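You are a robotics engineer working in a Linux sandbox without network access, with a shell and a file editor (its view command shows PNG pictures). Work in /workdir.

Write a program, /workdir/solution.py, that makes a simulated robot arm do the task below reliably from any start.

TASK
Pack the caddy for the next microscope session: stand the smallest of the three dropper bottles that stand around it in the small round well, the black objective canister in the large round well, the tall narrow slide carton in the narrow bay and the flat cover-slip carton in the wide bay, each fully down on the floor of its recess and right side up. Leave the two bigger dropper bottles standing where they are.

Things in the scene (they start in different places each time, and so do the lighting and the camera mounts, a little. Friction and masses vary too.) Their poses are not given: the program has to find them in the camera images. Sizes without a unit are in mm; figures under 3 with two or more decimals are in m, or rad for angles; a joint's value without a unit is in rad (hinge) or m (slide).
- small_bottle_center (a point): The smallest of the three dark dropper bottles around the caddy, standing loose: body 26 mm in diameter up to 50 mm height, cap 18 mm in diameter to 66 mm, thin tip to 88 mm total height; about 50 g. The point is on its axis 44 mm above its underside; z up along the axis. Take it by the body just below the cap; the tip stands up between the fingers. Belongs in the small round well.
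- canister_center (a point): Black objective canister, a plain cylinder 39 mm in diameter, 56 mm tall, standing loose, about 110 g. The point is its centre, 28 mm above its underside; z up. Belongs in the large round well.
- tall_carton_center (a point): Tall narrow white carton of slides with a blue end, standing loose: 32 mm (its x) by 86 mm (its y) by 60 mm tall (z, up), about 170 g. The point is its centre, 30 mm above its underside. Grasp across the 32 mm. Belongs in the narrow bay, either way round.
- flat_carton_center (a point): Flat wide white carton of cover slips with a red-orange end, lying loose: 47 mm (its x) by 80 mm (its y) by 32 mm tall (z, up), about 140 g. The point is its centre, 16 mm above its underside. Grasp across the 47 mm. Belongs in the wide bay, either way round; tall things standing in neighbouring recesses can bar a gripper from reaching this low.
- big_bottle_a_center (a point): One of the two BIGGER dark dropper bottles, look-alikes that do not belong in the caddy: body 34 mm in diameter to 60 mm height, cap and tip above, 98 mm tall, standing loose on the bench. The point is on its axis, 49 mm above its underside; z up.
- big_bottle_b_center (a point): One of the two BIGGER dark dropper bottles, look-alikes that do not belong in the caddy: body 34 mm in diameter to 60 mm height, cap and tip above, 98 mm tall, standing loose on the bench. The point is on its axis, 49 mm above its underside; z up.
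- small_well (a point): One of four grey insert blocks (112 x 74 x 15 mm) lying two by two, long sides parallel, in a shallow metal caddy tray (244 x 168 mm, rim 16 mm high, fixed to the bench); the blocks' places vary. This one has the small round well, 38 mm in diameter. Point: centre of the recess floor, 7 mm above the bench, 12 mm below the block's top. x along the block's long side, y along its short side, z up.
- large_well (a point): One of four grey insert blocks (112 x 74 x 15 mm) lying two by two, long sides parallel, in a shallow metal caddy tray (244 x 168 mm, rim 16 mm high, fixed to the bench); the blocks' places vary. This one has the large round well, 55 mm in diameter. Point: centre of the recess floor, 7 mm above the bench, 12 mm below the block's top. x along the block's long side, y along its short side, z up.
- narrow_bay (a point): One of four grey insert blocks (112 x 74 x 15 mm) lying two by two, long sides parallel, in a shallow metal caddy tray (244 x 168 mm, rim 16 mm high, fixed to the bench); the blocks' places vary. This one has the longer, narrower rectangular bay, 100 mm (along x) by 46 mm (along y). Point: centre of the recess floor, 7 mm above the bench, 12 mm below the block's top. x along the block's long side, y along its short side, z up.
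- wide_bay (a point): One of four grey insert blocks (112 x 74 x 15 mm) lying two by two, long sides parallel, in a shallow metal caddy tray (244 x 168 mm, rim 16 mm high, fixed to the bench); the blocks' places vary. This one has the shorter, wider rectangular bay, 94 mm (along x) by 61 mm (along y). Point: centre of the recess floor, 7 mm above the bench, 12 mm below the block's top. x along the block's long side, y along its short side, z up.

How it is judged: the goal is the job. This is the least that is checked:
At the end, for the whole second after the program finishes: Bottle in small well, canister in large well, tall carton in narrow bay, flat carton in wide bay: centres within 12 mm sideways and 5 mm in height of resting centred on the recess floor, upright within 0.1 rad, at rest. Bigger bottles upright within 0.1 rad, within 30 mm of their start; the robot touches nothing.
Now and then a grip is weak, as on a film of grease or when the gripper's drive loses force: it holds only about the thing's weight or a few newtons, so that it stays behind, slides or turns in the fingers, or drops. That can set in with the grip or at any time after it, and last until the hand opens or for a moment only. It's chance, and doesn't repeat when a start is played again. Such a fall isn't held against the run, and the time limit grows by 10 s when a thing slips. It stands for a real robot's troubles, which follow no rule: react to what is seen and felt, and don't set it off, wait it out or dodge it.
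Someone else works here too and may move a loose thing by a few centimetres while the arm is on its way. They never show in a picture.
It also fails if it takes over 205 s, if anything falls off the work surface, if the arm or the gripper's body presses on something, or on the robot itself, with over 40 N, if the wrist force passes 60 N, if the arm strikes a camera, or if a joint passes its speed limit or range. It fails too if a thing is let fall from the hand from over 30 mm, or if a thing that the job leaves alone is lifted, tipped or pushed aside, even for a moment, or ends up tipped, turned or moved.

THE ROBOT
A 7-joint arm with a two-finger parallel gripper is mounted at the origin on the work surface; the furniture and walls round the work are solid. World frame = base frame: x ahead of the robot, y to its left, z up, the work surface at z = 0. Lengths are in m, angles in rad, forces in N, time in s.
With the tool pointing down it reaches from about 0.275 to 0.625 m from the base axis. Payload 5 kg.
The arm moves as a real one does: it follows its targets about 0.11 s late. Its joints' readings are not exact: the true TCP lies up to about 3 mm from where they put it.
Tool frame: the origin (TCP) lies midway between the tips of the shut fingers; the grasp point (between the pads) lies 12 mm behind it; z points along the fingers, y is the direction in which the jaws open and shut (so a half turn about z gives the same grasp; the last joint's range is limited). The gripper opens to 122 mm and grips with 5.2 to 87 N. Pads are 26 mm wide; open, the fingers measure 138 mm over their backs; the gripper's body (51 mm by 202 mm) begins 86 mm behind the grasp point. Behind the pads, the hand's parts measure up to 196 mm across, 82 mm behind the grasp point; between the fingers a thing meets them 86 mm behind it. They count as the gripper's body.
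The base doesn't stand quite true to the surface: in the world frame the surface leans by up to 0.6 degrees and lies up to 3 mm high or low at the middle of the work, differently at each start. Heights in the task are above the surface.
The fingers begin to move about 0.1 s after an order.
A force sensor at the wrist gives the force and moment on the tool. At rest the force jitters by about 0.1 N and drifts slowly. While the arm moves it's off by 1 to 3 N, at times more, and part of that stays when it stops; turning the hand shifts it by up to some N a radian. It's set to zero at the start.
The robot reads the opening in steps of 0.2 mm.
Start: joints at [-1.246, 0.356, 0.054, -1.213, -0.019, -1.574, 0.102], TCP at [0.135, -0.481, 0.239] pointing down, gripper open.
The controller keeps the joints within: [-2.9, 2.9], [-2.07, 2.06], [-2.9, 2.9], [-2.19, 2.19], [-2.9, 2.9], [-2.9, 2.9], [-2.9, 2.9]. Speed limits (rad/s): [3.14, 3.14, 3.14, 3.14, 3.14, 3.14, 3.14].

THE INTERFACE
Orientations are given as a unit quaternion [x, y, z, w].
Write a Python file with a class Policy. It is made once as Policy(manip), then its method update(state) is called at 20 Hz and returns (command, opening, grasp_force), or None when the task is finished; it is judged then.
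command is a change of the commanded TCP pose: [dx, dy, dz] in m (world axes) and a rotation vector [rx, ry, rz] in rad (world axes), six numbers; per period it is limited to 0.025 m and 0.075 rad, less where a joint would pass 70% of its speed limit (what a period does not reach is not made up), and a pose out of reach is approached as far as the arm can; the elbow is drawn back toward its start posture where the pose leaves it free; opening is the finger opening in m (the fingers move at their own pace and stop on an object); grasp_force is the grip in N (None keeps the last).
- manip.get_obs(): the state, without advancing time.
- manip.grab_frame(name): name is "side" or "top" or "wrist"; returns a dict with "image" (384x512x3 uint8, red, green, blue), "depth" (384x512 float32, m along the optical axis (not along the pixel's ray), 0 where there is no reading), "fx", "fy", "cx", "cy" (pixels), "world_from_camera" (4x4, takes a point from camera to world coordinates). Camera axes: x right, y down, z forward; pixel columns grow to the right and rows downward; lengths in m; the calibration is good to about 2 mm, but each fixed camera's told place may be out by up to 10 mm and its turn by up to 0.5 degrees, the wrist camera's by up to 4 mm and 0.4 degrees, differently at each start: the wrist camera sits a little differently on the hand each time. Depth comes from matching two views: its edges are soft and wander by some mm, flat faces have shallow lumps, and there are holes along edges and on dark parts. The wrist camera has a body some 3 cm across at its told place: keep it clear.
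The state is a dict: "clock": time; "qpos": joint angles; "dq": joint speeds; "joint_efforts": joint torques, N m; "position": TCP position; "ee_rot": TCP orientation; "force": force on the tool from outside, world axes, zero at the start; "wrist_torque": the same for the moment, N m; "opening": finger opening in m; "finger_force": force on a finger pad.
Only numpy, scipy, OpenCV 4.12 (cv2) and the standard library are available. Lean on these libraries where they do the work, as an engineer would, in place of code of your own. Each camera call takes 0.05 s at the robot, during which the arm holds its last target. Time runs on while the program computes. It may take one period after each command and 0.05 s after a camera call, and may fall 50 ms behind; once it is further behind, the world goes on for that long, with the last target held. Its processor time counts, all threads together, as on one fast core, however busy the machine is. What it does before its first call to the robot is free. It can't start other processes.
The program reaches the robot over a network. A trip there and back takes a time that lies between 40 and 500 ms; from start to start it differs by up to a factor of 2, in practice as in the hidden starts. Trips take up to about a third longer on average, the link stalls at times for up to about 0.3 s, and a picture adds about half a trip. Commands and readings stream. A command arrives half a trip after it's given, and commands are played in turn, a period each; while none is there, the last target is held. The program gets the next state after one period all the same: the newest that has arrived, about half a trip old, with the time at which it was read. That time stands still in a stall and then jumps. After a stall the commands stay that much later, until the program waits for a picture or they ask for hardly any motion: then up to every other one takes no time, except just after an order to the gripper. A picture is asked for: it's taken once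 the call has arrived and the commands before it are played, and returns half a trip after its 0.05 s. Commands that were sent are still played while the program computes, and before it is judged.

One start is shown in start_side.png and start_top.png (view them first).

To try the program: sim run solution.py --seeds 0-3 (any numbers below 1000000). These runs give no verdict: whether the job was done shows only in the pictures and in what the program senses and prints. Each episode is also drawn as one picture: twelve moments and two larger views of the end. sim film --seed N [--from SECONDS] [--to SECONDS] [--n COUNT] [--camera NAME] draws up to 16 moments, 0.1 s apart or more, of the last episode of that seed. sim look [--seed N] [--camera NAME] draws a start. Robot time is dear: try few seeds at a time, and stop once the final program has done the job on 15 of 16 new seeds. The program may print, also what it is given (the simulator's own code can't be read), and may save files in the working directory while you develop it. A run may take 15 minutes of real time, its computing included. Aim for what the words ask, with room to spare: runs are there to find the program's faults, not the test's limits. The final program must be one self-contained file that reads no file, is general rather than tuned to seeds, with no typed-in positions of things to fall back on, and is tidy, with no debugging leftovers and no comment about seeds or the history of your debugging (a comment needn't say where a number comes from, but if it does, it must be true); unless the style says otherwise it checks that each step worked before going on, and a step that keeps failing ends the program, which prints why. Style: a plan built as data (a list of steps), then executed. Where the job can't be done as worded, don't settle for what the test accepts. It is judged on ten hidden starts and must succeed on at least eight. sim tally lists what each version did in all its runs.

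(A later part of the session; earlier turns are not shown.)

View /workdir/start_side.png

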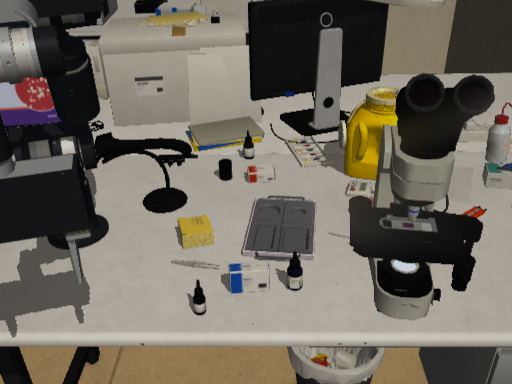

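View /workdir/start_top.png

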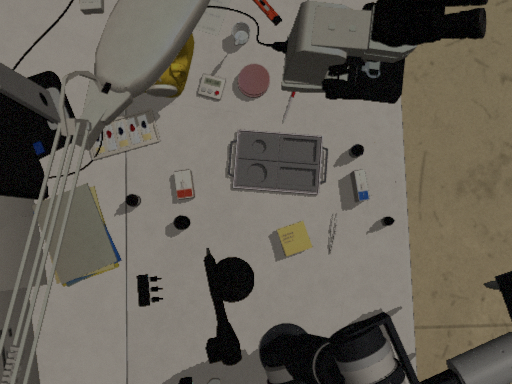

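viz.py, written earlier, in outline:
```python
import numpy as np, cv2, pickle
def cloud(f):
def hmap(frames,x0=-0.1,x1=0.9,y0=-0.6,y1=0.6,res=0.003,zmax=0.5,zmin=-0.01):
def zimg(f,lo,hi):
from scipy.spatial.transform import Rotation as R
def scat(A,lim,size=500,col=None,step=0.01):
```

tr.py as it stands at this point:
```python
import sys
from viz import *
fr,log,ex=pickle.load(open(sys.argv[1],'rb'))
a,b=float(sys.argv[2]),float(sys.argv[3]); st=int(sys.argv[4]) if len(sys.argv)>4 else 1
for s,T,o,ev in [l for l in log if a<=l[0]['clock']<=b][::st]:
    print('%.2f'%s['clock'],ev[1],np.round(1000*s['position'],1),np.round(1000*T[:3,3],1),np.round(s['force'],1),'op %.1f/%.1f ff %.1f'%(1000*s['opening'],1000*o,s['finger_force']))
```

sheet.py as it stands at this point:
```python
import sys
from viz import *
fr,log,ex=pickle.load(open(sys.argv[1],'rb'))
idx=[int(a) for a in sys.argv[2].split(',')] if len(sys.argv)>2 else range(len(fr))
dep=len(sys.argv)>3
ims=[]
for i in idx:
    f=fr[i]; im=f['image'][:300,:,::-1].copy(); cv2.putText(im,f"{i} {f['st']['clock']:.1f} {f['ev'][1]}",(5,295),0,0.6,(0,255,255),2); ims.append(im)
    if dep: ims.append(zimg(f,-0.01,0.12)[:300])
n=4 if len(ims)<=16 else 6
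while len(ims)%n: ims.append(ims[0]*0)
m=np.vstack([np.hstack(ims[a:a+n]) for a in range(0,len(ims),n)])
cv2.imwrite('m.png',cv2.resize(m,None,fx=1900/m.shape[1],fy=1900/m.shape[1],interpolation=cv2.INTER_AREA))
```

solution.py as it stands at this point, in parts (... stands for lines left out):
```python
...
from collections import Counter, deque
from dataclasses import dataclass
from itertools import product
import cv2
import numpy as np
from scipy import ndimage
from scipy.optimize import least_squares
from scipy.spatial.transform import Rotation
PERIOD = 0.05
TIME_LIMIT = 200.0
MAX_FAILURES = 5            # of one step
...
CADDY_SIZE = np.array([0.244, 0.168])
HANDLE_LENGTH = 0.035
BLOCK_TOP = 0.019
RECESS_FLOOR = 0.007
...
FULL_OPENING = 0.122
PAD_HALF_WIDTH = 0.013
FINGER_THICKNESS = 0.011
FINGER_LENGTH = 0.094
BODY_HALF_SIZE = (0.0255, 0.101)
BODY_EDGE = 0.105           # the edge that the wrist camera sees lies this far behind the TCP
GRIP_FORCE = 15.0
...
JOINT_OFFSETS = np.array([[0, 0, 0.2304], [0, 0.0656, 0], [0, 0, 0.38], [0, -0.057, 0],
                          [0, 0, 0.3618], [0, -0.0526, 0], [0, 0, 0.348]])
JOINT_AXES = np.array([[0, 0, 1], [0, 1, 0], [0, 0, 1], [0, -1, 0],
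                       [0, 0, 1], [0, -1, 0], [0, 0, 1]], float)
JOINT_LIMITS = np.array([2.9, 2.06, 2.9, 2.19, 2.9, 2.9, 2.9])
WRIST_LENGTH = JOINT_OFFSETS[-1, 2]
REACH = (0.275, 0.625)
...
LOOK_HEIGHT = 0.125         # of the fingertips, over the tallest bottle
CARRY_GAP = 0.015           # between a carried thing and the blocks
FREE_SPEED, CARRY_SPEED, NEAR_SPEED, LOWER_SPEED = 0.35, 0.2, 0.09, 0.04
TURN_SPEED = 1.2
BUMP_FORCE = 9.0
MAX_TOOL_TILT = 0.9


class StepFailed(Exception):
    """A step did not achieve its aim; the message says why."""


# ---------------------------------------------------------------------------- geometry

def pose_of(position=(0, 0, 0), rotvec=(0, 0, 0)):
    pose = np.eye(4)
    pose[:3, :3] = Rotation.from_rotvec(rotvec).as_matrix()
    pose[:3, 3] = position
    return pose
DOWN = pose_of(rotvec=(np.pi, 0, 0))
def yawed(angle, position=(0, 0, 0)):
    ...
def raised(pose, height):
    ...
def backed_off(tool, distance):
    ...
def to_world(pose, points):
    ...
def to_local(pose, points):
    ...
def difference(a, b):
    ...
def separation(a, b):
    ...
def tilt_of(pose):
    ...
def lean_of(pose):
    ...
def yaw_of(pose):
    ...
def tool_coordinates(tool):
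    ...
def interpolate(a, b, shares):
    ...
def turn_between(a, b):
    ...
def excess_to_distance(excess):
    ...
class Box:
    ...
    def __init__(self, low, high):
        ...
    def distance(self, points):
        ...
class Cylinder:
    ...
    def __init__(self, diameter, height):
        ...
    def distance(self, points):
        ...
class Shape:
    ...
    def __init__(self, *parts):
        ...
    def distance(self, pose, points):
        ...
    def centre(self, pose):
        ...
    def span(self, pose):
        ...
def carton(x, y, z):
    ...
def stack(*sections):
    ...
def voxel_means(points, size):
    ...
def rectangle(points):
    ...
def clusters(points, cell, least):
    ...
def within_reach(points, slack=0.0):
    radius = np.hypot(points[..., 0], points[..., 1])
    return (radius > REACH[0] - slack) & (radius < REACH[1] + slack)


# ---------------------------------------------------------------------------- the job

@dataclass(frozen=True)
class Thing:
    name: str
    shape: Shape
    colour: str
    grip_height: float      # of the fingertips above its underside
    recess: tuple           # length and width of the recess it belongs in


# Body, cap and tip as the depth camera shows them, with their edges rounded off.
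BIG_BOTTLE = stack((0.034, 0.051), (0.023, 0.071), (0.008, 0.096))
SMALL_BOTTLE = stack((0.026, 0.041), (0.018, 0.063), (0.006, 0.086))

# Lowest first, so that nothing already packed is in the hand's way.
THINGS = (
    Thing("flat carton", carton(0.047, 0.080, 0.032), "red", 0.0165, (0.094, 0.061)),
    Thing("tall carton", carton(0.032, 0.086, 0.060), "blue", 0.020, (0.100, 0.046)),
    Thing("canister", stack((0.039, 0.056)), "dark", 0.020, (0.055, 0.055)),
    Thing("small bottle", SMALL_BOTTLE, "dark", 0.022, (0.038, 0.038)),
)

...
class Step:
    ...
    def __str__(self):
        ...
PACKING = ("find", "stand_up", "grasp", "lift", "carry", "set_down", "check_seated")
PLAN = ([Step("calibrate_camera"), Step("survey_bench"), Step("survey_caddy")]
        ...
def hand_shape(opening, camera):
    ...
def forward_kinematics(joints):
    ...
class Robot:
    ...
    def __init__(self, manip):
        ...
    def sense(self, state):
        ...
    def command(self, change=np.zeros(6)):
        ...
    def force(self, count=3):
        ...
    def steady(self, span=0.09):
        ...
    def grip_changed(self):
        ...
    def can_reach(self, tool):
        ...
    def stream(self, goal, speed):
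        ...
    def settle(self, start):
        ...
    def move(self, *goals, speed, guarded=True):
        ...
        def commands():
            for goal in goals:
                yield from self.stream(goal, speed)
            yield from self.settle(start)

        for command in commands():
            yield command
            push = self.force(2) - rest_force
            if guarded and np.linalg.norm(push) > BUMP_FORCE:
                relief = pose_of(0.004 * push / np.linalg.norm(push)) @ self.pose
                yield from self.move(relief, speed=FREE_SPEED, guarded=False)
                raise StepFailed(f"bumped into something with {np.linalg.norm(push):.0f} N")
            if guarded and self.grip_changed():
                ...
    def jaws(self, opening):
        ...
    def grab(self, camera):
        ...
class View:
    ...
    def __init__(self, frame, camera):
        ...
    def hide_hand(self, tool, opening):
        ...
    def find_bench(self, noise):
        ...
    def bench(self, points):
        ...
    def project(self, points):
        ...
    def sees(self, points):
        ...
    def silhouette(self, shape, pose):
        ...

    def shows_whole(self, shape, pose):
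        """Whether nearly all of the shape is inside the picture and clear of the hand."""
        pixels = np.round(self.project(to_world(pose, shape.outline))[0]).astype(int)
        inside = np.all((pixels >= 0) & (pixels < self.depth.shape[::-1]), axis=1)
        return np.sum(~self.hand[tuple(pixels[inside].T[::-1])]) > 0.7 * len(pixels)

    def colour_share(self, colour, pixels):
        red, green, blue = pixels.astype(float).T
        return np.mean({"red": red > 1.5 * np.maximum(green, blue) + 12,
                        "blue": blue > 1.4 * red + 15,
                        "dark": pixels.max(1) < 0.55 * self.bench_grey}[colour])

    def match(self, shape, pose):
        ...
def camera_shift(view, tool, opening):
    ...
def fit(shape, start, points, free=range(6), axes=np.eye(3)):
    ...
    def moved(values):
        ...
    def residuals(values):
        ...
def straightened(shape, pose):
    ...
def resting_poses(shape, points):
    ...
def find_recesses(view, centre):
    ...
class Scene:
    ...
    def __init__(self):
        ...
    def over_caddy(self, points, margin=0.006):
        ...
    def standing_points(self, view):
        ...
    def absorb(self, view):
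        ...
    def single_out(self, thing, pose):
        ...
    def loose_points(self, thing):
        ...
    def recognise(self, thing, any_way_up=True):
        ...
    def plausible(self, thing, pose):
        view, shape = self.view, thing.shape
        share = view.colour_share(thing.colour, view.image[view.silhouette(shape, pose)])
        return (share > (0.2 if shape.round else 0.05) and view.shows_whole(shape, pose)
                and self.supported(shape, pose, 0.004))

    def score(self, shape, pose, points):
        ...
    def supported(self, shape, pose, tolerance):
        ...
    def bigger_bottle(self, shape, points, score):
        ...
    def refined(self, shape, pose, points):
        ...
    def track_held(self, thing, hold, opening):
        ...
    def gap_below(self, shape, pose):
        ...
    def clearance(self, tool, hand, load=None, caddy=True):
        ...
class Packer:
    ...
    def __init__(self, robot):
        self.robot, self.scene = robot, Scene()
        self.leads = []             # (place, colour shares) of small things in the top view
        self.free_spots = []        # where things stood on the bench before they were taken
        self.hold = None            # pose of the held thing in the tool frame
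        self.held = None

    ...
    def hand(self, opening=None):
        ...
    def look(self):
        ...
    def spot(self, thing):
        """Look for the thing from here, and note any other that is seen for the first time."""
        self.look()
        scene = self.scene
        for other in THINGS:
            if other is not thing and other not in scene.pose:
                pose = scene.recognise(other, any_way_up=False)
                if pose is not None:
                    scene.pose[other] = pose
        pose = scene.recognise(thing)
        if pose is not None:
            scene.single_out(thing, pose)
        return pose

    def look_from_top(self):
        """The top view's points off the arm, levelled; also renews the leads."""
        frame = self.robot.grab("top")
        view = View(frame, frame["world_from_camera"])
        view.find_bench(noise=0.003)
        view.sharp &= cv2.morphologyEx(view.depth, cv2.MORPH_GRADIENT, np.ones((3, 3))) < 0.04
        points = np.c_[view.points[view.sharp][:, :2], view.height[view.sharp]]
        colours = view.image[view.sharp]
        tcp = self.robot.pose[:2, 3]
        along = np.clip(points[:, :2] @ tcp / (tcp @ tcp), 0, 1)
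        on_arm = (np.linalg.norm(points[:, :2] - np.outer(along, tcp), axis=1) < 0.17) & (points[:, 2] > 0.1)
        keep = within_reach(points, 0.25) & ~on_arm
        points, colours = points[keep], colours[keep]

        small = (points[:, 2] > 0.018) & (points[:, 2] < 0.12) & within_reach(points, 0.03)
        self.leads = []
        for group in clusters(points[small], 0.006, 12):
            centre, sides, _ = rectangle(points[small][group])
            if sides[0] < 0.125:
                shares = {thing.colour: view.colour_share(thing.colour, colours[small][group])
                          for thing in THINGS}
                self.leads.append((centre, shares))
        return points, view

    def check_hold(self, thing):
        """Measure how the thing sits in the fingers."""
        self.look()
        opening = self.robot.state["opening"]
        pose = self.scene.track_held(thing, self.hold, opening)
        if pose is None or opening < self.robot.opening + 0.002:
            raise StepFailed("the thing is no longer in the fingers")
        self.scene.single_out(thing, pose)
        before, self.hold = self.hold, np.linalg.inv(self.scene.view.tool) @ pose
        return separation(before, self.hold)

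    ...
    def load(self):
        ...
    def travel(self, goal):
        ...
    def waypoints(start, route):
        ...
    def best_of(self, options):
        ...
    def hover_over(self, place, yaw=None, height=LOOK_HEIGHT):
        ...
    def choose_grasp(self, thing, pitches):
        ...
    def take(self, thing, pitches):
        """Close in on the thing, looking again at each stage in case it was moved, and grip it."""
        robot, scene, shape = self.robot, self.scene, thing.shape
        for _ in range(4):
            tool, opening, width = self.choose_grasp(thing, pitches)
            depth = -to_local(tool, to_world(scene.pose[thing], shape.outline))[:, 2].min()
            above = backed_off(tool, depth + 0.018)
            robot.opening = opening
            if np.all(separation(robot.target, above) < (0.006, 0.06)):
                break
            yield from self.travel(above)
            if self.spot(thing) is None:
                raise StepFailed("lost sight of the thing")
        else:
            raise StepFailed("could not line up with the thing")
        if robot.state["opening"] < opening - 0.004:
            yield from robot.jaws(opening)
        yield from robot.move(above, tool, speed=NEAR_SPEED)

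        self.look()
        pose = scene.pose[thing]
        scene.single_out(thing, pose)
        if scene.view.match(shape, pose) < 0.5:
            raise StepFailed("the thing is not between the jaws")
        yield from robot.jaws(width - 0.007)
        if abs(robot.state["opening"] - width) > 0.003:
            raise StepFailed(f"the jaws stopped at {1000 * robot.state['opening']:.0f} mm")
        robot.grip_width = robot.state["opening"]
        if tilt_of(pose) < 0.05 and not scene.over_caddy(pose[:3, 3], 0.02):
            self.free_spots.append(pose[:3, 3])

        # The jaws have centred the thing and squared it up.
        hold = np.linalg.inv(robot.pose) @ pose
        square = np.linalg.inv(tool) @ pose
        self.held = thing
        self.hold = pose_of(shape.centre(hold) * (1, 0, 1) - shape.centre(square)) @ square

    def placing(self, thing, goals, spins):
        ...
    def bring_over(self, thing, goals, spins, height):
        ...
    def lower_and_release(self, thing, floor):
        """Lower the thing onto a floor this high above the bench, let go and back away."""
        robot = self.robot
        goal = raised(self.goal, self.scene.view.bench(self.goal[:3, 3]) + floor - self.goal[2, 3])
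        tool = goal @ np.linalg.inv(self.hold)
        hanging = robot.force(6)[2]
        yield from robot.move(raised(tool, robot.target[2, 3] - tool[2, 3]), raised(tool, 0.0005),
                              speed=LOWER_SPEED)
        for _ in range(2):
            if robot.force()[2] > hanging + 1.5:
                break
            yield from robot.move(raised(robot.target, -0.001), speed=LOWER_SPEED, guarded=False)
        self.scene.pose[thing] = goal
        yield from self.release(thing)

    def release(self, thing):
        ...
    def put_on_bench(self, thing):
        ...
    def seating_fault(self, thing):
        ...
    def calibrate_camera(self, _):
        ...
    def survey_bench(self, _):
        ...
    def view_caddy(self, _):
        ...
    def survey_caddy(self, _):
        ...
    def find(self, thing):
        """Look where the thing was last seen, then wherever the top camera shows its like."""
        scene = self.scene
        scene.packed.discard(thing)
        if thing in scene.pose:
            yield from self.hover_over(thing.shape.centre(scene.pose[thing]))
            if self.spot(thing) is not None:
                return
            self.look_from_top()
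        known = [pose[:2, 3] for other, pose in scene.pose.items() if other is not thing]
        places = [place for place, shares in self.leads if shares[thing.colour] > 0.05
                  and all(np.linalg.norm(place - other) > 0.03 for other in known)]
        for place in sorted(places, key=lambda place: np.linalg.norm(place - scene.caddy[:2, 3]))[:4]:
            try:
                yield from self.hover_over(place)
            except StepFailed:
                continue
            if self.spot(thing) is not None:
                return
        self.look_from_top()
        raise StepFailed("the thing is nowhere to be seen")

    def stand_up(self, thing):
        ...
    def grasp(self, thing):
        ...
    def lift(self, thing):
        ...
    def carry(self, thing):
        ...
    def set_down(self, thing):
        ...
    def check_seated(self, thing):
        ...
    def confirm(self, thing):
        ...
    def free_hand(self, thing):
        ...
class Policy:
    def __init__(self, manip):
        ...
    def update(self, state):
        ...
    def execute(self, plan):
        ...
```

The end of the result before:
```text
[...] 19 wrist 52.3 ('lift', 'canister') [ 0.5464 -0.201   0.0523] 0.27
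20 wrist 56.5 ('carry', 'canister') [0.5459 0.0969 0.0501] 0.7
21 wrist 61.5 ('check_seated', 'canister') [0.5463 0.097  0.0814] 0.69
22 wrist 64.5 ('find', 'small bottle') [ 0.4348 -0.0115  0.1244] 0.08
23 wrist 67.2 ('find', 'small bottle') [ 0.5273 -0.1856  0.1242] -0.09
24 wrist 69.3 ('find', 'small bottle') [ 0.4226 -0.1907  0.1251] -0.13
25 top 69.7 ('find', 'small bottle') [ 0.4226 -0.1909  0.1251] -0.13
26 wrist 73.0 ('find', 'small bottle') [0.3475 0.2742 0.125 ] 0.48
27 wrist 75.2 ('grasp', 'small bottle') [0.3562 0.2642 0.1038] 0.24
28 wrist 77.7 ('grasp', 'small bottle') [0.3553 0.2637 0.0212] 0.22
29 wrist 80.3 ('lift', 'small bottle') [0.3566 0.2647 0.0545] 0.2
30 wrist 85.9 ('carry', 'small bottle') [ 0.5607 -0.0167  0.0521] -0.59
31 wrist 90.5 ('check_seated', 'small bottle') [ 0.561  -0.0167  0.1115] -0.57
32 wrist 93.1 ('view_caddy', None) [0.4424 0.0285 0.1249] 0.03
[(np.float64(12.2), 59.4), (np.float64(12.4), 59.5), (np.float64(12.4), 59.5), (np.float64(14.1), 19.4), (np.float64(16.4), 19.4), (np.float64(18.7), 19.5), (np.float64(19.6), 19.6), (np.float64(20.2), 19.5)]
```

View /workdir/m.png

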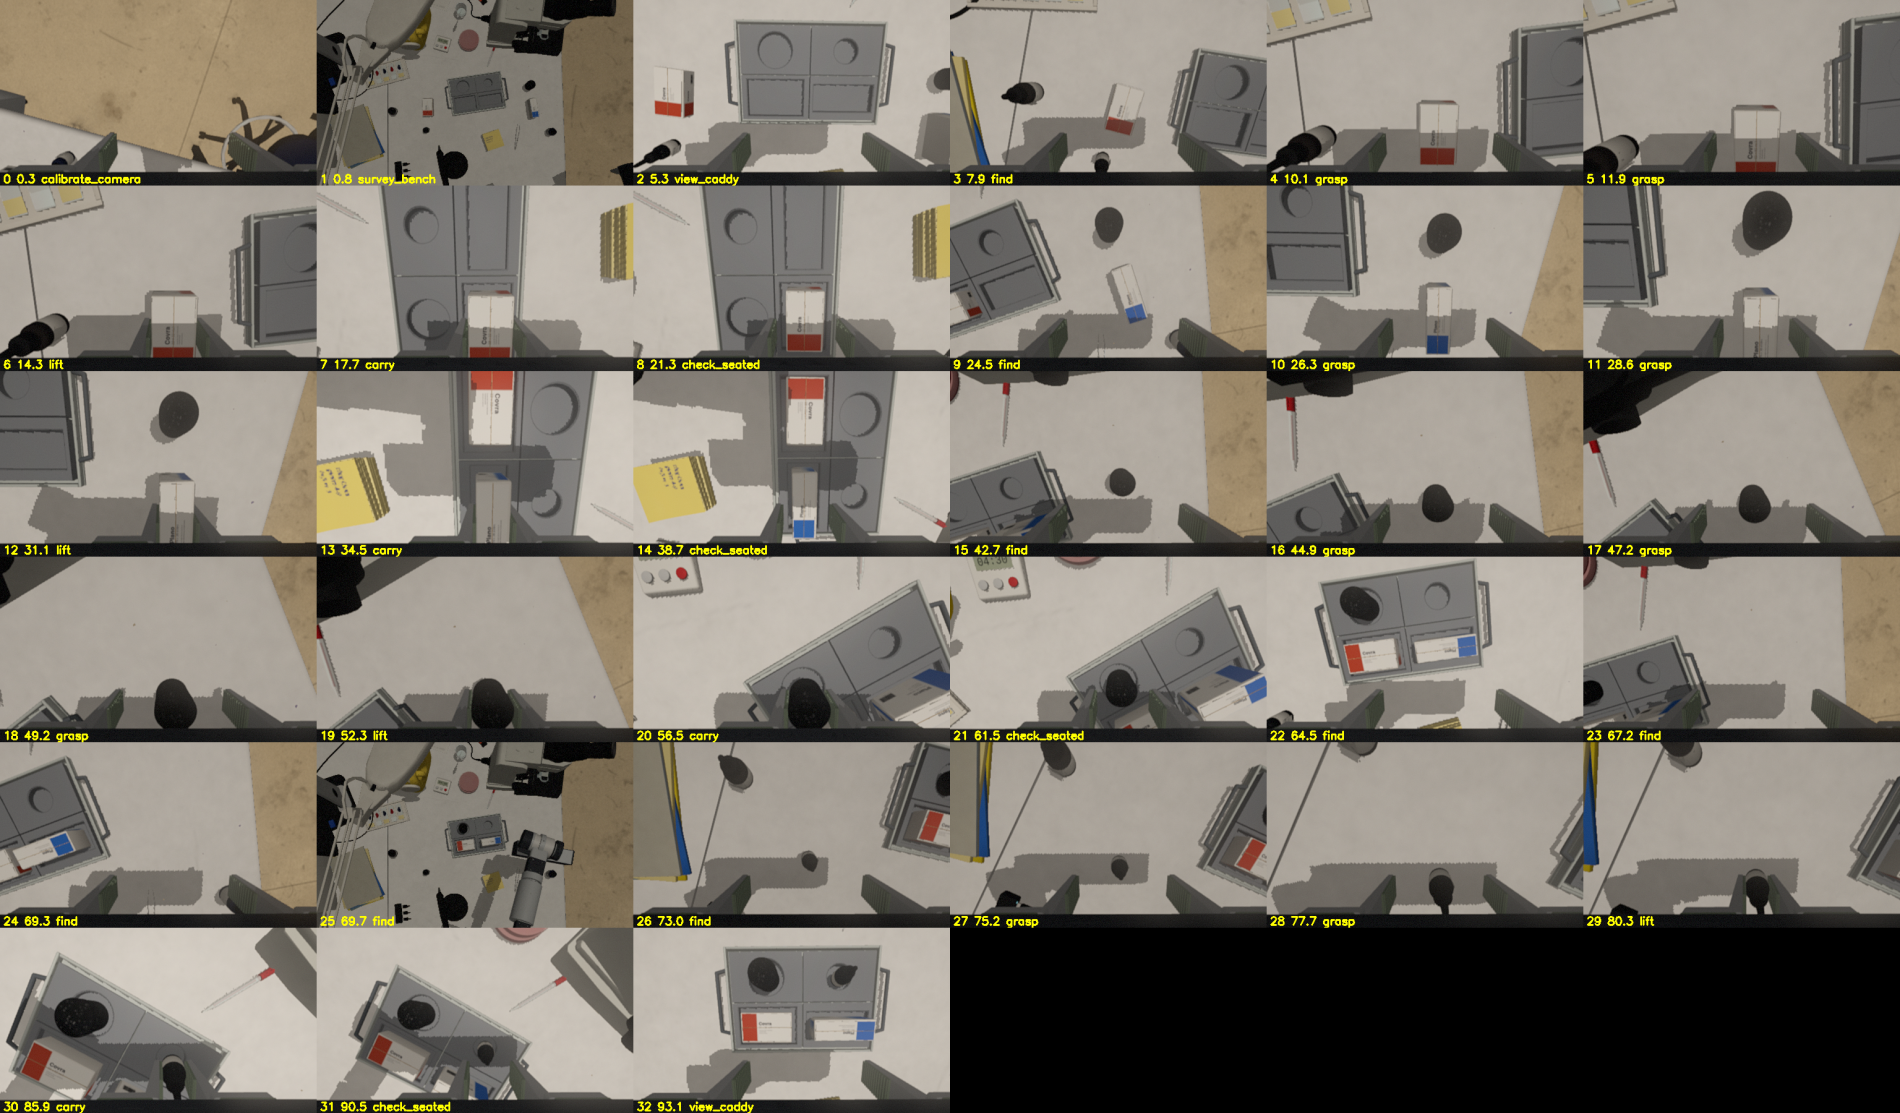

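```bash
cd /workdir; cat > ed.py <<'E'
class Ed:
    def __enter__(s): s.s=open('solution.py').read(); return s
    def __exit__(s,t,*a):
        if t is None: open('solution.py','w').write(s.s); open('dev.py','w').write(s.s+open('tail.py').read())
    def rep(s,a,b):
        assert s.s.count(a)==1,(s.s.count(a),a); s.s=s.s.replace(a,b)
    def between(s,a,b,new):
        i=s.s.index(a); j=s.s.index(b,i); s.s=s.s[:i]+new+s.s[j:]
E
python3 - <<'E'
from ed import Ed
with Ed() as e:
    e.rep('# Body, cap and tip as the depth camera shows them, with their edges rounded off.','# Heights are those the depth camera shows, which rounds off the bottles\' shoulders and tips.')
    e.rep('carton(0.047, 0.080, 0.032)','carton(0.047, 0.080, 0.033)')
    e.rep('carton(0.032, 0.086, 0.060)','carton(0.032, 0.086, 0.0595)')
    e.rep('"red", 0.0165','"red", 0.017')
    e.between('        hanging = robot.force(6)[2]','        self.scene.pose[thing] = goal\n','''        try:
            yield from robot.move(raised(tool, robot.target[2, 3] - tool[2, 3]), raised(tool, 0.0005),
                                  speed=LOWER_SPEED)
        except Bump as bump:
            if bump.pose[2, 3] > tool[2, 3] + 0.003:
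                raise
''')
    e.rep('''# ---------------------------------------------------------------------------- geometry''','''class Bump(StepFailed):
    """A move met resistance, with the tool at the given pose."""

    def __init__(self, force, pose):
        super().__init__(f"bumped into something with {force:.0f} N")
        self.pose = pose


# ---------------------------------------------------------------------------- geometry''')
    e.rep('''                relief = pose_of(0.004 * push / np.linalg.norm(push)) @ self.pose
                yield from self.move(relief, speed=FREE_SPEED, guarded=False)
                raise StepFailed(f"bumped into something with {np.linalg.norm(push):.0f} N")
''','''                bump = Bump(np.linalg.norm(push), self.pose)
                relief = pose_of(0.0015 * push / np.linalg.norm(push)) @ self.pose
                yield from self.move(relief, speed=FREE_SPEED, guarded=False)
                raise bump
''')
    e.rep('- width) > 0.003:','- width) > 0.004:')
    e.rep('robot.jaws(width - 0.007)','robot.jaws(width - 0.008)')
    e.rep('''        return np.mean({"red": red > 1.5 * np.maximum(green, blue) + 12,
                        "blue": blue > 1.4 * red + 15,
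                        "dark": pixels.max(1) < 0.55 * self.bench_grey}[colour])
''','''        mask, least = {"red": (red > 1.4 * np.maximum(green, blue) + 12, 0.04),
                       "blue": (blue > 1.3 * red + 15, 0.04),
                       "dark": (pixels.max(1) < 0.62 * self.bench_grey, 0.4)}[colour]
        return mask.sum() > least * len(pixels)
''')
    e.rep('def colour_share(self, colour, pixels):\n','def has_colour(self, colour, pixels):\n')
    e.rep('''        share = view.colour_share(thing.colour, view.image[view.silhouette(shape, pose)])
        return (share > (0.2 if shape.round else 0.05) and view.shows_whole(shape, pose)
                and self.supported(shape, pose, 0.004))
''','''        return (view.has_colour(thing.colour, view.image[view.silhouette(shape, pose)])
                and view.shows_whole(shape, pose) and self.supported(shape, pose, 0.004))
''')
    e.rep('''                shares = {thing.colour: view.colour_share(thing.colour, colours[small][group])
                          for thing in THINGS}
                self.leads.append((centre, shares))
''','''                self.leads.append((centre, {thing for thing in THINGS
                                            if view.has_colour(thing.colour, colours[small][group])}))
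''')
    e.rep('# (place, colour shares) of small things in the top view','# (place, things it might be) of small things in the top view')
    e.rep('''            scene.single_out(thing, pose)
        return pose
''','''            scene.single_out(thing, pose)
        self.leads = [(place, things) for place, things in self.leads
                      if all(np.linalg.norm(place - known[:2, 3]) > 0.04 for known in scene.pose.values())]
        return pose
''')
    e.rep('''        places = [place for place, shares in self.leads if shares[thing.colour] > 0.05
''','''        places = [place for place, things in self.leads if thing in things
''')
E
python3 -c "
import cv2,numpy as np
for i in range(7,19):
    im=cv2.imread(f'pics/look_{i}.png').max(2); a=cv2.medianBlur(im,5)
    print(i,np.median(im[190:240,220:260]),a[170:200,105:140].min(),a[120:160,335:370].min(),a[205:240,360:400].min())
"
sim run dev.py --seeds 2-7 | grep -v ' > '
```

```text
7 132.0 7 7 7
8 114.0 23 33 32
9 117.0 4 4 6
10 133.0 7 5 4
11 127.0 5 4 7
12 135.0 39 7 19
13 128.0 5 7 6
14 132.0 6 4 4
15 125.0 35 34 31
16 136.0 10 7 6
17 131.0 41 36 36
18 131.0 5 4 5
seed 2: ran (85.13 s, 2.02 s of it while the program computed)
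  peaks (forces smoothed over 0.04 s; joint_speed as a share of its limit): {'wrist_N': 6.57, 'joint_speed': 0.55}; upsets: ['small_bottle was moved 19 mm at 6.4 s']
  printed:
       hold[6] d [-0.8  0.   0. ] turn 0.000 c [-0.1  0.   0. ] match 1.00 op 46.1 ff 15.0
       hold[7] d [ 0.3 -0.  -0. ] turn 0.000 c [ 0.2 -0.  -0. ] match 0.99 op 46.1 ff 15.0
       seat[8] flat carton [ 0.7 -0.5] h 0.0 tilt 0.00 yaw 0.001
       hold[12] d [-0.1  0.   0.1] turn 0.000 c [  0.    0.  -10.1] match 0.99 op 29.9 ff 15.0
       hold[13] d [ 0.   0.  -0.1] turn 0.000 c [  0.    0.  -10.3] match 0.99 op 29.9 ff 15.0
       seat[14] tall carton [ 1.  -0.9] h -0.1 tilt 0.00 yaw 0.007
       hold[19] d [-0.   0.   3.7] turn 0.000 c [-0.1  0.  -4.3] match 1.00 op 38.8 ff 15.0
       hold[20] d [-0.  -0.   0.1] turn 0.000 c [-0.1  0.  -4.3] match 1.00 op 38.8 ff 15.0
       seat[21] canister [ 0.2 -0.3] h -0.2 tilt 0.00 
       hold[25] d [0.5 0.  0.6] turn 0.000 c [  0.5   0.  -20.6] match 0.99 op 24.2 ff 14.9
       hold[26] d [-0.1 -0.  -0.9] turn 0.000 c [  0.4   0.  -21.5] match 0.99 op 24.2 ff 14.9
       seat[27] small bottle [ 0.8 -0.4] h -0.6 tilt 0.00 
       seat[28] flat carton [1.5 0.9] h 0.1 tilt 0.00 yaw -0.016
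       seat[28] tall carton [-0.5  0.2] h -0.2 tilt 0.00 yaw 0.000
       seat[28] canister [0.2 0.8] h -0.1 tilt 0.00 
       seat[28] small bottle [2.3 0.4] h -0.4 tilt 0.00 
    83.5 s: the caddy is packed.
    saved data/r2198875.pkl
seed 3: ran (94.32 s, 2.51 s of it while the program computed)
  peaks (forces smoothed over 0.04 s; joint_speed as a share of its limit): {'wrist_N': 5.22, 'joint_speed': 0.53}; upsets: ['small_bottle was moved 25 mm at 2.6 s']
  printed:
       hold[6] d [-0.8  0.  -0.2] turn 0.000 c [-0.5  0.   0.2] match 0.99 op 46.1 ff 15.0
       hold[7] d [ 0.1  0.  -0.1] turn 0.000 c [-0.4  0.   0.1] match 0.99 op 46.1 ff 15.0
       seat[8] flat carton [-0.2 -1. ] h 0.1 tilt 0.00 yaw -0.004
       hold[12] d [ 0.5  0.  -0.5] turn 0.000 c [ -0.    0.  -10.3] match 0.99 op 29.9 ff 14.9
       hold[13] d [-0.  0. -0.] turn 0.000 c [ -0.1   0.  -10.3] match 1.00 op 29.9 ff 14.9
       seat[14] tall carton [-0.9  1.4] h 0.1 tilt 0.00 yaw -0.011
       hold[19] d [ 0.9 -0.  -0.3] turn 0.000 c [ 0.7 -0.  -8. ] match 0.99 op 38.8 ff 15.0
       hold[20] d [-0.1  0.   0.1] turn 0.000 c [ 0.6  0.  -7.8] match 0.99 op 38.8 ff 15.0
       seat[21] canister [-0.5  0.6] h 0.0 tilt 0.00 
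    69.8 s: lift (small bottle) failed: the thing slipped in the fingers
       hold[29] d [1.1 0.  0.2] turn 0.000 c [  1.1   0.  -20.9] match 0.99 op 24.2 ff 15.0
       hold[30] d [-0.1 -0.  -0.4] turn 0.000 c [  1.    0.  -21.3] match 0.98 op 24.2 ff 15.0
       seat[31] small bottle [-2.6 -0.1] h 0.0 tilt 0.00 
       seat[32] flat carton [-2.3 -1. ] h 0.2 tilt 0.00 yaw -0.002
       seat[32] tall carton [0.2 1.6] h 0.1 tilt 0.00 yaw -0.001
       seat[32] canister [-0.9 -0.6] h 0.0 tilt 0.00 
       seat[32] small bottle [-1.3  0.6] h 0.5 tilt 0.00 
    92.7 s: the caddy is packed.
    saved data/r2199281.pkl
seed 4: ran (94.23 s, 2.11 s of it while the program computed)
  peaks (forces smoothed over 0.04 s; joint_speed as a share of its limit): {'wrist_N': 4.27, 'joint_speed': 0.49}
  printed:
       hold[6] d [-1.3 -0.   0.4] turn 0.000 c [-0.7 -0.   0.5] match 0.99 op 46.1 ff 15.0
       hold[7] d [ 0.1 -0.  -0. ] turn 0.000 c [-0.6 -0.   0.4] match 0.99 op 46.1 ff 15.0
       seat[8] flat carton [ 0.7 -1. ] h -0.0 tilt 0.00 yaw -0.006
       hold[12] d [1.2 0.  0.8] turn 0.000 c [ 1.2  0.  -9.8] match 0.99 op 29.9 ff 15.0
       hold[13] d [-0.1 -0.   0. ] turn 0.000 c [ 1.1 -0.  -9.8] match 0.99 op 29.9 ff 15.0
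       seat[14] tall carton [ 1.3 -2.3] h -0.1 tilt 0.00 yaw 0.003
       hold[19] d [-0.   0.   0.4] turn 0.000 c [-0.2  0.  -7.6] match 1.00 op 38.8 ff 15.0
       hold[20] d [ 0.2 -0.   0.1] turn 0.000 c [-0.   0.  -7.5] match 1.00 op 38.8 ff 15.0
       seat[21] canister [-0.4  0.6] h -0.3 tilt 0.00 
       hold[26] d [0.7 0.  1. ] turn 0.000 c [  1.1   0.  -20.6] match 0.98 op 24.2 ff 14.9
       hold[27] d [-0.2  0.  -0.4] turn 0.000 c [  0.9   0.  -21. ] match 0.97 op 24.2 ff 14.9
       seat[28] small bottle [-0.1 -0.1] h -0.6 tilt 0.00 
       seat[29] flat carton [ 1.6 -1.5] h -0.1 tilt 0.00 yaw 0.013
       seat[29] tall carton [ 1.7 -0.1] h -0.3 tilt 0.00 yaw 0.001
       seat[29] canister [ 0.2 -0. ] h -0.3 tilt 0.00 
       seat[29] small bottle [ 1.2 -1. ] h -0.8 tilt 0.00 
    92.6 s: the caddy is packed.
    saved data/r2198962.pkl
seed 5: ran (94.32 s, 1.93 s of it while the program computed)
  peaks (forces smoothed over 0.04 s; joint_speed as a share of its limit): {'wrist_N': 2.64, 'joint_speed': 0.55}
  printed:
       hold[6] d [-2.3  0.   0.4] turn 0.000 c [-2.5  0.   0.9] match 0.99 op 46.1 ff 15.0
       hold[7] d [-0. -0. -0.] turn 0.000 c [-2.5  0.   0.8] match 0.99 op 46.1 ff 15.0
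       seat[8] flat carton [0.7 3. ] h -0.1 tilt 0.00 yaw -0.003
       hold[12] d [0.4 0.  0.2] turn 0.000 c [ 0.2  0.  -9.6] match 0.99 op 29.9 ff 14.9
       hold[13] d [0. 0. 0.] turn 0.000 c [ 0.3  0.  -9.6] match 0.99 op 29.9 ff 14.9
       seat[14] tall carton [ 1.1 -3.3] h -0.3 tilt 0.00 yaw -0.014
       hold[19] d [ 0.6 -0.   0.2] turn 0.000 c [ 0.5 -0.  -7.8] match 1.00 op 38.8 ff 15.0
       hold[20] d [ 0.2  0.  -0. ] turn 0.000 c [ 0.7  0.  -7.8] match 1.00 op 38.8 ff 15.0
       seat[21] canister [1.  0.6] h -0.4 tilt 0.00 
       hold[27] d [1.  0.  1.2] turn 0.000 c [  1.4   0.  -20.5] match 0.99 op 23.9 ff 15.0
       hold[28] d [ 0.   0.  -0.2] turn 0.000 c [  1.4   0.  -20.6] match 0.98 op 23.9 ff 15.0
       seat[29] small bottle [2.5 0.5] h 0.2 tilt 0.00 
       seat[30] flat carton [0.9 2.4] h -0.0 tilt 0.00 yaw 0.002
       seat[30] tall carton [2.1 0.7] h -0.3 tilt 0.00 yaw -0.013
       seat[30] canister [1.  1.6] h -0.3 tilt 0.00 
       seat[30] small bottle [1.5 0.3] h -0.6 tilt 0.00 
    92.7 s: the caddy is packed.
    saved data/r2198952.pkl
seed 6: ran (98.67 s, 1.99 s of it while the program computed)
  peaks (forces smoothed over 0.04 s; joint_speed as a share of its limit): {'wrist_N': 16.53, 'joint_speed': 0.48}
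  printed:
       hold[6] d [-1.6 -0.   0.2] turn 0.000 c [-1.7 -0.   0.6] match 0.99 op 46.1 ff 15.0
       hold[7] d [ 0.1  0.  -0.2] turn 0.000 c [-1.6  0.   0.5] match 1.00 op 46.1 ff 15.0
       seat[8] flat carton [0.1 0.9] h 0.2 tilt 0.00 yaw 0.025
       hold[12] d [-0.3 -0.   0.2] turn 0.000 c [-0.5 -0.  -9.6] match 0.99 op 29.9 ff 15.0
       hold[13] d [0.1 0.  0. ] turn 0.000 c [-0.3  0.  -9.6] match 0.99 op 29.9 ff 15.0
       seat[14] tall carton [ 0.3 -0.9] h -0.0 tilt 0.00 yaw -0.005
       hold[21] d [ 0.5 -0.   0.1] turn 0.000 c [ 0.5 -0.  -8. ] match 1.00 op 38.8 ff 15.0
       hold[22] d [ 0.2 -0.   0.1] turn 0.000 c [ 0.7 -0.  -7.9] match 0.99 op 38.8 ff 15.0
       seat[23] canister [ 1.1 -0.1] h -0.0 tilt 0.00 
       hold[27] d [0.6 0.  0.2] turn 0.000 c [  0.4   0.  -20.8] match 0.97 op 23.9 ff 15.0
       hold[28] d [-0.1  0.  -0.3] turn 0.000 c [  0.2   0.  -21.1] match 0.97 op 23.9 ff 15.0
       seat[29] small bottle [ 0.6 -0.1] h 0.1 tilt 0.00 
       seat[30] flat carton [1.8 1.4] h 0.1 tilt 0.00 yaw 0.007
       seat[30] tall carton [ 0.5 -0. ] h 0.0 tilt 0.00 yaw 0.010
       seat[30] canister [ 2.1 -0.2] h 0.0 tilt 0.00 
       seat[30] small bottle [0.3 0. ] h 0.1 tilt 0.00 
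    97.1 s: the caddy is packed.
    saved data/r2199985.pkl
seed 7: ran (93.94 s, 1.77 s of it while the program computed)
  peaks (forces smoothed over 0.04 s; joint_speed as a share of its limit): {'wrist_N': 7.24, 'joint_speed': 0.49}
  printed:
       hold[6] d [-1. -0.  0.] turn 0.000 c [ 4.2 -0.   3.1] match 0.99 op 46.1 ff 15.0
       hold[7] d [ 0.1 -0.  -0. ] turn 0.000 c [ 4.3 -0.   3. ] match 0.99 op 46.1 ff 15.0
       seat[8] flat carton [0.4 0.9] h 0.2 tilt 0.00 yaw -0.007
       hold[12] d [-0.5  0.   0.1] turn 0.000 c [-0.6  0.  -9.8] match 0.99 op 29.9 ff 15.0
       hold[13] d [ 0.  0. -0.] turn 0.000 c [-0.6  0.  -9.8] match 1.00 op 29.9 ff 15.0
       seat[14] tall carton [0.4 1.3] h 0.1 tilt 0.00 yaw 0.008
       hold[21] d [ 0.7 -0.  -0.1] turn 0.000 c [ 1.3 -0.  -8.5] match 1.00 op 38.8 ff 15.0
       hold[22] d [-0.   0.   0.1] turn 0.000 c [ 1.3 -0.  -8.4] match 1.00 op 38.8 ff 15.0
       seat[23] canister [ 1.  -0.3] h 0.0 tilt 0.00 
       hold[27] d [ 1.3  0.  -0.4] turn 0.000 c [  1.5   0.  -22.1] match 0.99 op 24.2 ff 15.0
       hold[28] d [ 0.   0.  -0.4] turn 0.000 c [  1.5   0.  -22.4] match 0.98 op 24.2 ff 15.0
       seat[29] small bottle [1.6 0.8] h -0.3 tilt 0.00 
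       seat[30] flat carton [1.9 1.9] h 0.2 tilt 0.00 yaw 0.000
       seat[30] tall carton [0.3 1.1] h 0.1 tilt 0.00 yaw -0.001
       seat[30] canister [-0.4  0.9] h 0.0 tilt 0.00 
       seat[30] small bottle [2.7 1.3] h -0.8 tilt 0.00 
    92.3 s: the caddy is packed.
    saved data/r2200042.pkl
seed 2 drawn, picture: /workdir/pics/film_11_2.png
seed 3 drawn, picture: /workdir/pics/film_11_3.png
seed 4 drawn, picture: /workdir/pics/film_11_4.png
seed 5 drawn, picture: /workdir/pics/film_11_5.png
seed 6 drawn, picture: /workdir/pics/film_11_6.png
seed 7 drawn, picture: /workdir/pics/film_11_7.png
6 run
```

```bash
cd /workdir; cat > ev.py <<'E'
import sys
from viz import *
fr,log,ex=pickle.load(open(sys.argv[1],'rb'))
for i,f in enumerate(fr): print(i,f['name'],'%.1f'%f['st']['clock'],f['ev'][1:],f['st']['position'],f['st']['qpos'][6].round(2),round(f['st']['opening'],3))
print(sorted([(round(float(np.linalg.norm(l[0]['force'])),1),round(l[0]['clock'],1)) for l in log])[-8:])
E
python3 tr.py data/r2199281.pkl 67.3 71 2; python3 ev.py data/r2199985.pkl;  python3 ev.py data/r2200042.pkl | head -24; python3 ev.py data/r2198875.pkl | sed -n 17,22p; python3 sheet.py data/r2199281.pkl 23,24,25,26,27,28,29,32
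```

View /workdir/m.png

```text
67.31 grasp [ 528.2 -191.3   18.8] [ 529.4 -191.6   18.7] [ 0.  -0.2  0.6] op 65.9/18.0 ff 0.0
67.85 grasp [ 528.  -191.2   18.3] [ 529.4 -191.6   18.7] [-0.2 -0.3  0.3] op 65.9/18.0 ff 0.0
67.96 grasp [ 528.  -191.2   18.3] [ 529.4 -191.6   18.7] [-0.3 -0.2  0.4] op 65.9/18.0 ff 0.0
68.06 grasp [ 528.  -191.2   18.3] [ 529.4 -191.6   18.7] [-0.2 -0.1  0.3] op 65.9/18.0 ff 0.0
68.12 grasp [ 528.  -191.2   18.3] [ 529.4 -191.6   18.7] [-0.3 -0.2  0.4] op 64.8/18.0 ff 0.0
68.25 grasp [ 528.  -191.1   18.2] [ 529.4 -191.6   18.7] [ 0.  -0.   0.5] op 48.8/18.0 ff 0.0
68.35 grasp [ 527.9 -191.1   18.1] [ 529.4 -191.6   18.7] [-0.1 -0.1  0.7] op 33.1/18.0 ff 0.0
68.45 grasp [ 527.9 -191.2   18.1] [ 529.4 -191.6   18.7] [-0.2 -0.2  1.4] op 24.4/18.0 ff 15.0
68.55 grasp [ 527.9 -191.2   18.1] [ 529.4 -191.6   18.7] [-0.4  0.1  1.9] op 24.4/18.0 ff 15.0
68.66 lift [ 527.9 -191.3   17.9] [ 529.4 -191.6   19.3] [-0.  -0.2  0.8] op 24.6/18.0 ff 6.3
68.76 lift [ 527.8 -191.3   17.8] [ 529.4 -191.6   23.9] [ 0.1 -0.1  0.9] op 24.6/18.0 ff 5.6
68.86 lift [ 527.8 -191.2   17.7] [ 529.4 -191.6   31.3] [ 0.2 -0.2  1. ] op 24.6/18.0 ff 5.6
68.95 lift [ 527.8 -191.2   17.7] [ 529.4 -191.6   39.6] [-0.  -0.5  1. ] op 24.6/18.0 ff 5.6
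69.06 lift [ 527.8 -191.1   17.8] [ 529.4 -191.6   46.9] [-0.1  0.  -0.2] op 24.6/18.0 ff 5.6
69.15 lift [ 527.4 -190.6   20.3] [ 529.4 -191.6   51.5] [ 0.9 -0.3 -0.3] op 24.6/18.0 ff 5.6
69.26 lift [ 525.6 -190.2   27.3] [ 529.4 -191.6   52.2] [-0.4  0.4  0.3] op 24.4/18.0 ff 5.6
69.36 lift [ 527.1 -190.9   36.7] [ 529.4 -191.6   52.2] [-0.1 -0.4  1.3] op 21.0/18.0 ff 0.4
69.46 lift [ 527.9 -191.1   44.7] [ 529.4 -191.6   52.2] [-0.2  0.3  0.5] op 18.5/18.0 ff 0.0
69.56 lift [ 528.2 -191.2   50.1] [ 529.4 -191.6   52.2] [-0.3 -0.   0.5] op 18.0/18.0 ff 0.0
69.66 lift [ 528.1 -191.2   51.8] [ 529.4 -191.6   52.2] [-0.1 -0.4  0.5] op 18.0/18.0 ff 0.0
69.75 lift [ 527.9 -191.1   52. ] [ 528.1 -191.2   52.2] [0.1 0.1 0.3] op 18.0/44.0 ff 0.0
70.39 lift [ 528.1 -191.2   52.3] [ 528.1 -191.2   52.2] [0.1 0.  0.2] op 18.0/44.0 ff 0.0
70.48 lift [ 528.1 -191.2   52.3] [ 528.1 -191.2   52.2] [ 0.1 -0.1  0.2] op 18.0/44.0 ff 0.0
70.59 lift [ 528.1 -191.2   52.3] [ 528.1 -191.2   52.2] [ 0.  -0.   0.2] op 18.0/44.0 ff 0.0
70.68 lift [ 528.2 -191.2   52.3] [ 528.1 -191.2   52.2] [ 0.1 -0.1  0.1] op 18.7/44.0 ff 0.0
70.79 lift [ 528.2 -191.2   52.3] [ 528.1 -191.2   52.2] [ 0.1 -0.2  0.4] op 31.5/44.0 ff 0.0
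70.89 lift [ 528.3 -191.2   52.4] [ 528.1 -191.2   52.2] [-0.  -0.1  0.2] op 42.2/44.0 ff 0.0
70.97 lift [ 528.3 -191.3   52.4] [ 528.1 -191.2   55.9] [ 0.1 -0.2  0.3] op 43.5/44.0 ff 0.0
0 wrist 0.4 ('calibrate_camera', None) [ 0.1334 -0.4795  0.2335] 0.1 0.122
1 top 0.9 ('survey_bench', None) [ 0.1333 -0.4795  0.2335] 0.1 0.122
2 wrist 5.5 ('view_caddy', None) [0.4529 0.0078 0.13  ] 0.18 0.122
3 wrist 8.3 ('find', 'flat carton') [0.4453 0.2512 0.125 ] 0.42 0.122
4 wrist 10.4 ('grasp', 'flat carton') [0.4583 0.2583 0.0526] 0.76 0.117
5 wrist 12.2 ('grasp', 'flat carton') [0.4601 0.2582 0.0188] 0.75 0.117
6 wrist 15.3 ('lift', 'flat carton') [0.4607 0.2586 0.0516] 0.74 0.046
7 wrist 19.8 ('carry', 'flat carton') [ 0.5531 -0.0486  0.0508] 1.56 0.046
8 wrist 24.2 ('check_seated', 'flat carton') [ 0.5537 -0.0486  0.0615] 1.61 0.065
9 wrist 27.7 ('find', 'tall carton') [ 0.4312 -0.2172  0.125 ] -0.12 0.122
10 wrist 29.8 ('grasp', 'tall carton') [ 0.4397 -0.2181  0.078 ] -0.52 0.102
11 wrist 32.1 ('grasp', 'tall carton') [ 0.4396 -0.2184  0.0207] -0.54 0.102
12 wrist 34.9 ('lift', 'tall carton') [ 0.4408 -0.2189  0.0547] -0.56 0.03
13 wrist 40.0 ('carry', 'tall carton') [0.5587 0.0676 0.0543] -1.25 0.03
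14 wrist 44.3 ('check_seated', 'tall carton') [0.5589 0.0674 0.088 ] -1.29 0.05
15 wrist 48.3 ('find', 'canister') [ 0.5237 -0.2071  0.125 ] -0.14 0.122
16 wrist 51.8 ('find', 'canister') [0.3483 0.2553 0.125 ] 0.44 0.122
17 wrist 55.8 ('find', 'canister') [ 0.3149 -0.275   0.125 ] -0.33 0.122
18 wrist 58.0 ('grasp', 'canister') [ 0.3281 -0.2768  0.0761] -0.14 0.109
19 wrist 59.9 ('grasp', 'canister') [ 0.3292 -0.2767  0.076 ] 0.13 0.109
20 wrist 62.4 ('grasp', 'canister') [ 0.3292 -0.2764  0.0216] 0.14 0.109
21 wrist 65.2 ('lift', 'canister') [ 0.3297 -0.2768  0.0547] 0.15 0.039
22 wrist 70.4 ('carry', 'canister') [0.4814 0.0709 0.0547] 1.09 0.039
23 wrist 74.5 ('check_seated', 'canister') [0.4826 0.0713 0.0846] 1.07 0.057
24 wrist 77.3 ('find', 'small bottle') [0.3507 0.2583 0.125 ] 0.45 0.122
25 wrist 79.5 ('grasp', 'small bottle') [0.3662 0.2709 0.1065] 0.23 0.096
26 wrist 82.2 ('grasp', 'small bottle') [0.3662 0.2696 0.0239] 0.21 0.096
27 wrist 85.1 ('lift', 'small bottle') [0.3672 0.2705 0.0568] 0.2 0.024
28 wrist 89.8 ('carry', 'small bottle') [ 0.4774 -0.0433  0.0565] -0.51 0.024
29 wrist 94.2 ('check_seated', 'small bottle') [ 0.4782 -0.0432  0.1153] -0.49 0.044
30 wrist 96.8 ('view_caddy', None) [0.4436 0.0142 0.1255] 0.16 0.122
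[(9.3, 21.7), (11.2, 21.8), (11.8, 21.8), (13.7, 21.9), (15.2, 21.9), (16.6, 22.1), (16.8, 22.0), (16.9, 22.0)]
0 wrist 0.4 ('calibrate_camera', None) [ 0.1411 -0.4797  0.2359] 0.1 0.122
1 top 0.9 ('survey_bench', None) [ 0.141  -0.4797  0.2359] 0.1 0.122
2 wrist 5.3 ('view_caddy', None) [0.439  0.0378 0.1276] 0.29 0.122
3 wrist 8.4 ('find', 'flat carton') [ 0.4257 -0.2195  0.1277] -0.14 0.122
4 wrist 10.8 ('grasp', 'flat carton') [ 0.4381 -0.2276  0.0516] -0.14 0.117
5 wrist 13.2 ('grasp', 'flat carton') [ 0.439  -0.2282  0.018 ] -0.12 0.117
6 wrist 16.1 ('lift', 'flat carton') [ 0.4388 -0.2283  0.0534] -0.12 0.046
7 wrist 20.3 ('carry', 'flat carton') [ 0.4786 -0.0156  0.0531] 1.67 0.046
8 wrist 24.0 ('check_seated', 'flat carton') [ 0.4785 -0.0155  0.0603] 1.69 0.065
9 wrist 27.7 ('find', 'tall carton') [0.447  0.2531 0.125 ] 0.42 0.122
10 wrist 29.8 ('grasp', 'tall carton') [0.457  0.2578 0.0793] 0.79 0.102
11 wrist 32.0 ('grasp', 'tall carton') [0.4577 0.2573 0.0218] 0.79 0.072
12 wrist 34.6 ('lift', 'tall carton') [0.4584 0.2577 0.0538] 0.78 0.03
13 wrist 38.8 ('carry', 'tall carton') [0.4884 0.0929 0.0544] 1.87 0.03
14 wrist 42.7 ('check_seated', 'tall carton') [0.4888 0.093  0.0881] 1.91 0.05
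15 wrist 46.6 ('find', 'canister') [ 0.4599 -0.0616  0.125 ] 0.04 0.122
16 wrist 49.4 ('find', 'canister') [0.5651 0.1221 0.125 ] 0.24 0.122
17 wrist 52.3 ('find', 'canister') [0.3558 0.2571 0.1251] 0.43 0.122
18 wrist 54.7 ('grasp', 'canister') [0.3637 0.2636 0.0756] 0.21 0.109
19 wrist 56.5 ('grasp', 'canister') [0.3642 0.265  0.0759] 0.46 0.109
20 wrist 58.7 ('grasp', 'canister') [0.3641 0.2646 0.0218] 0.45 0.109
21 wrist 61.5 ('lift', 'canister') [0.3643 0.2648 0.0537] 0.45 0.039
22 wrist 65.8 ('carry', 'canister') [0.5624 0.0862 0.0534] 0.06 0.039
23 wrist 69.6 ('check_seated', 'canister') [0.5628 0.0863 0.0843] 0.07 0.057
16 wrist 46.5 ('find', 'canister') [ 0.3276 -0.2687  0.1253] -0.31 0.122
17 wrist 48.6 ('grasp', 'canister') [ 0.336  -0.2815  0.0705] -0.14 0.109
18 wrist 50.9 ('grasp', 'canister') [ 0.3361 -0.2804  0.0152] -0.13 0.109
19 wrist 53.6 ('lift', 'canister') [ 0.3369 -0.2809  0.0525] -0.11 0.039
20 wrist 59.1 ('carry', 'canister') [0.5526 0.0602 0.056 ] 1.13 0.039
21 wrist 62.9 ('check_seated', 'canister') [0.5526 0.0602 0.0821] 1.12 0.057
```

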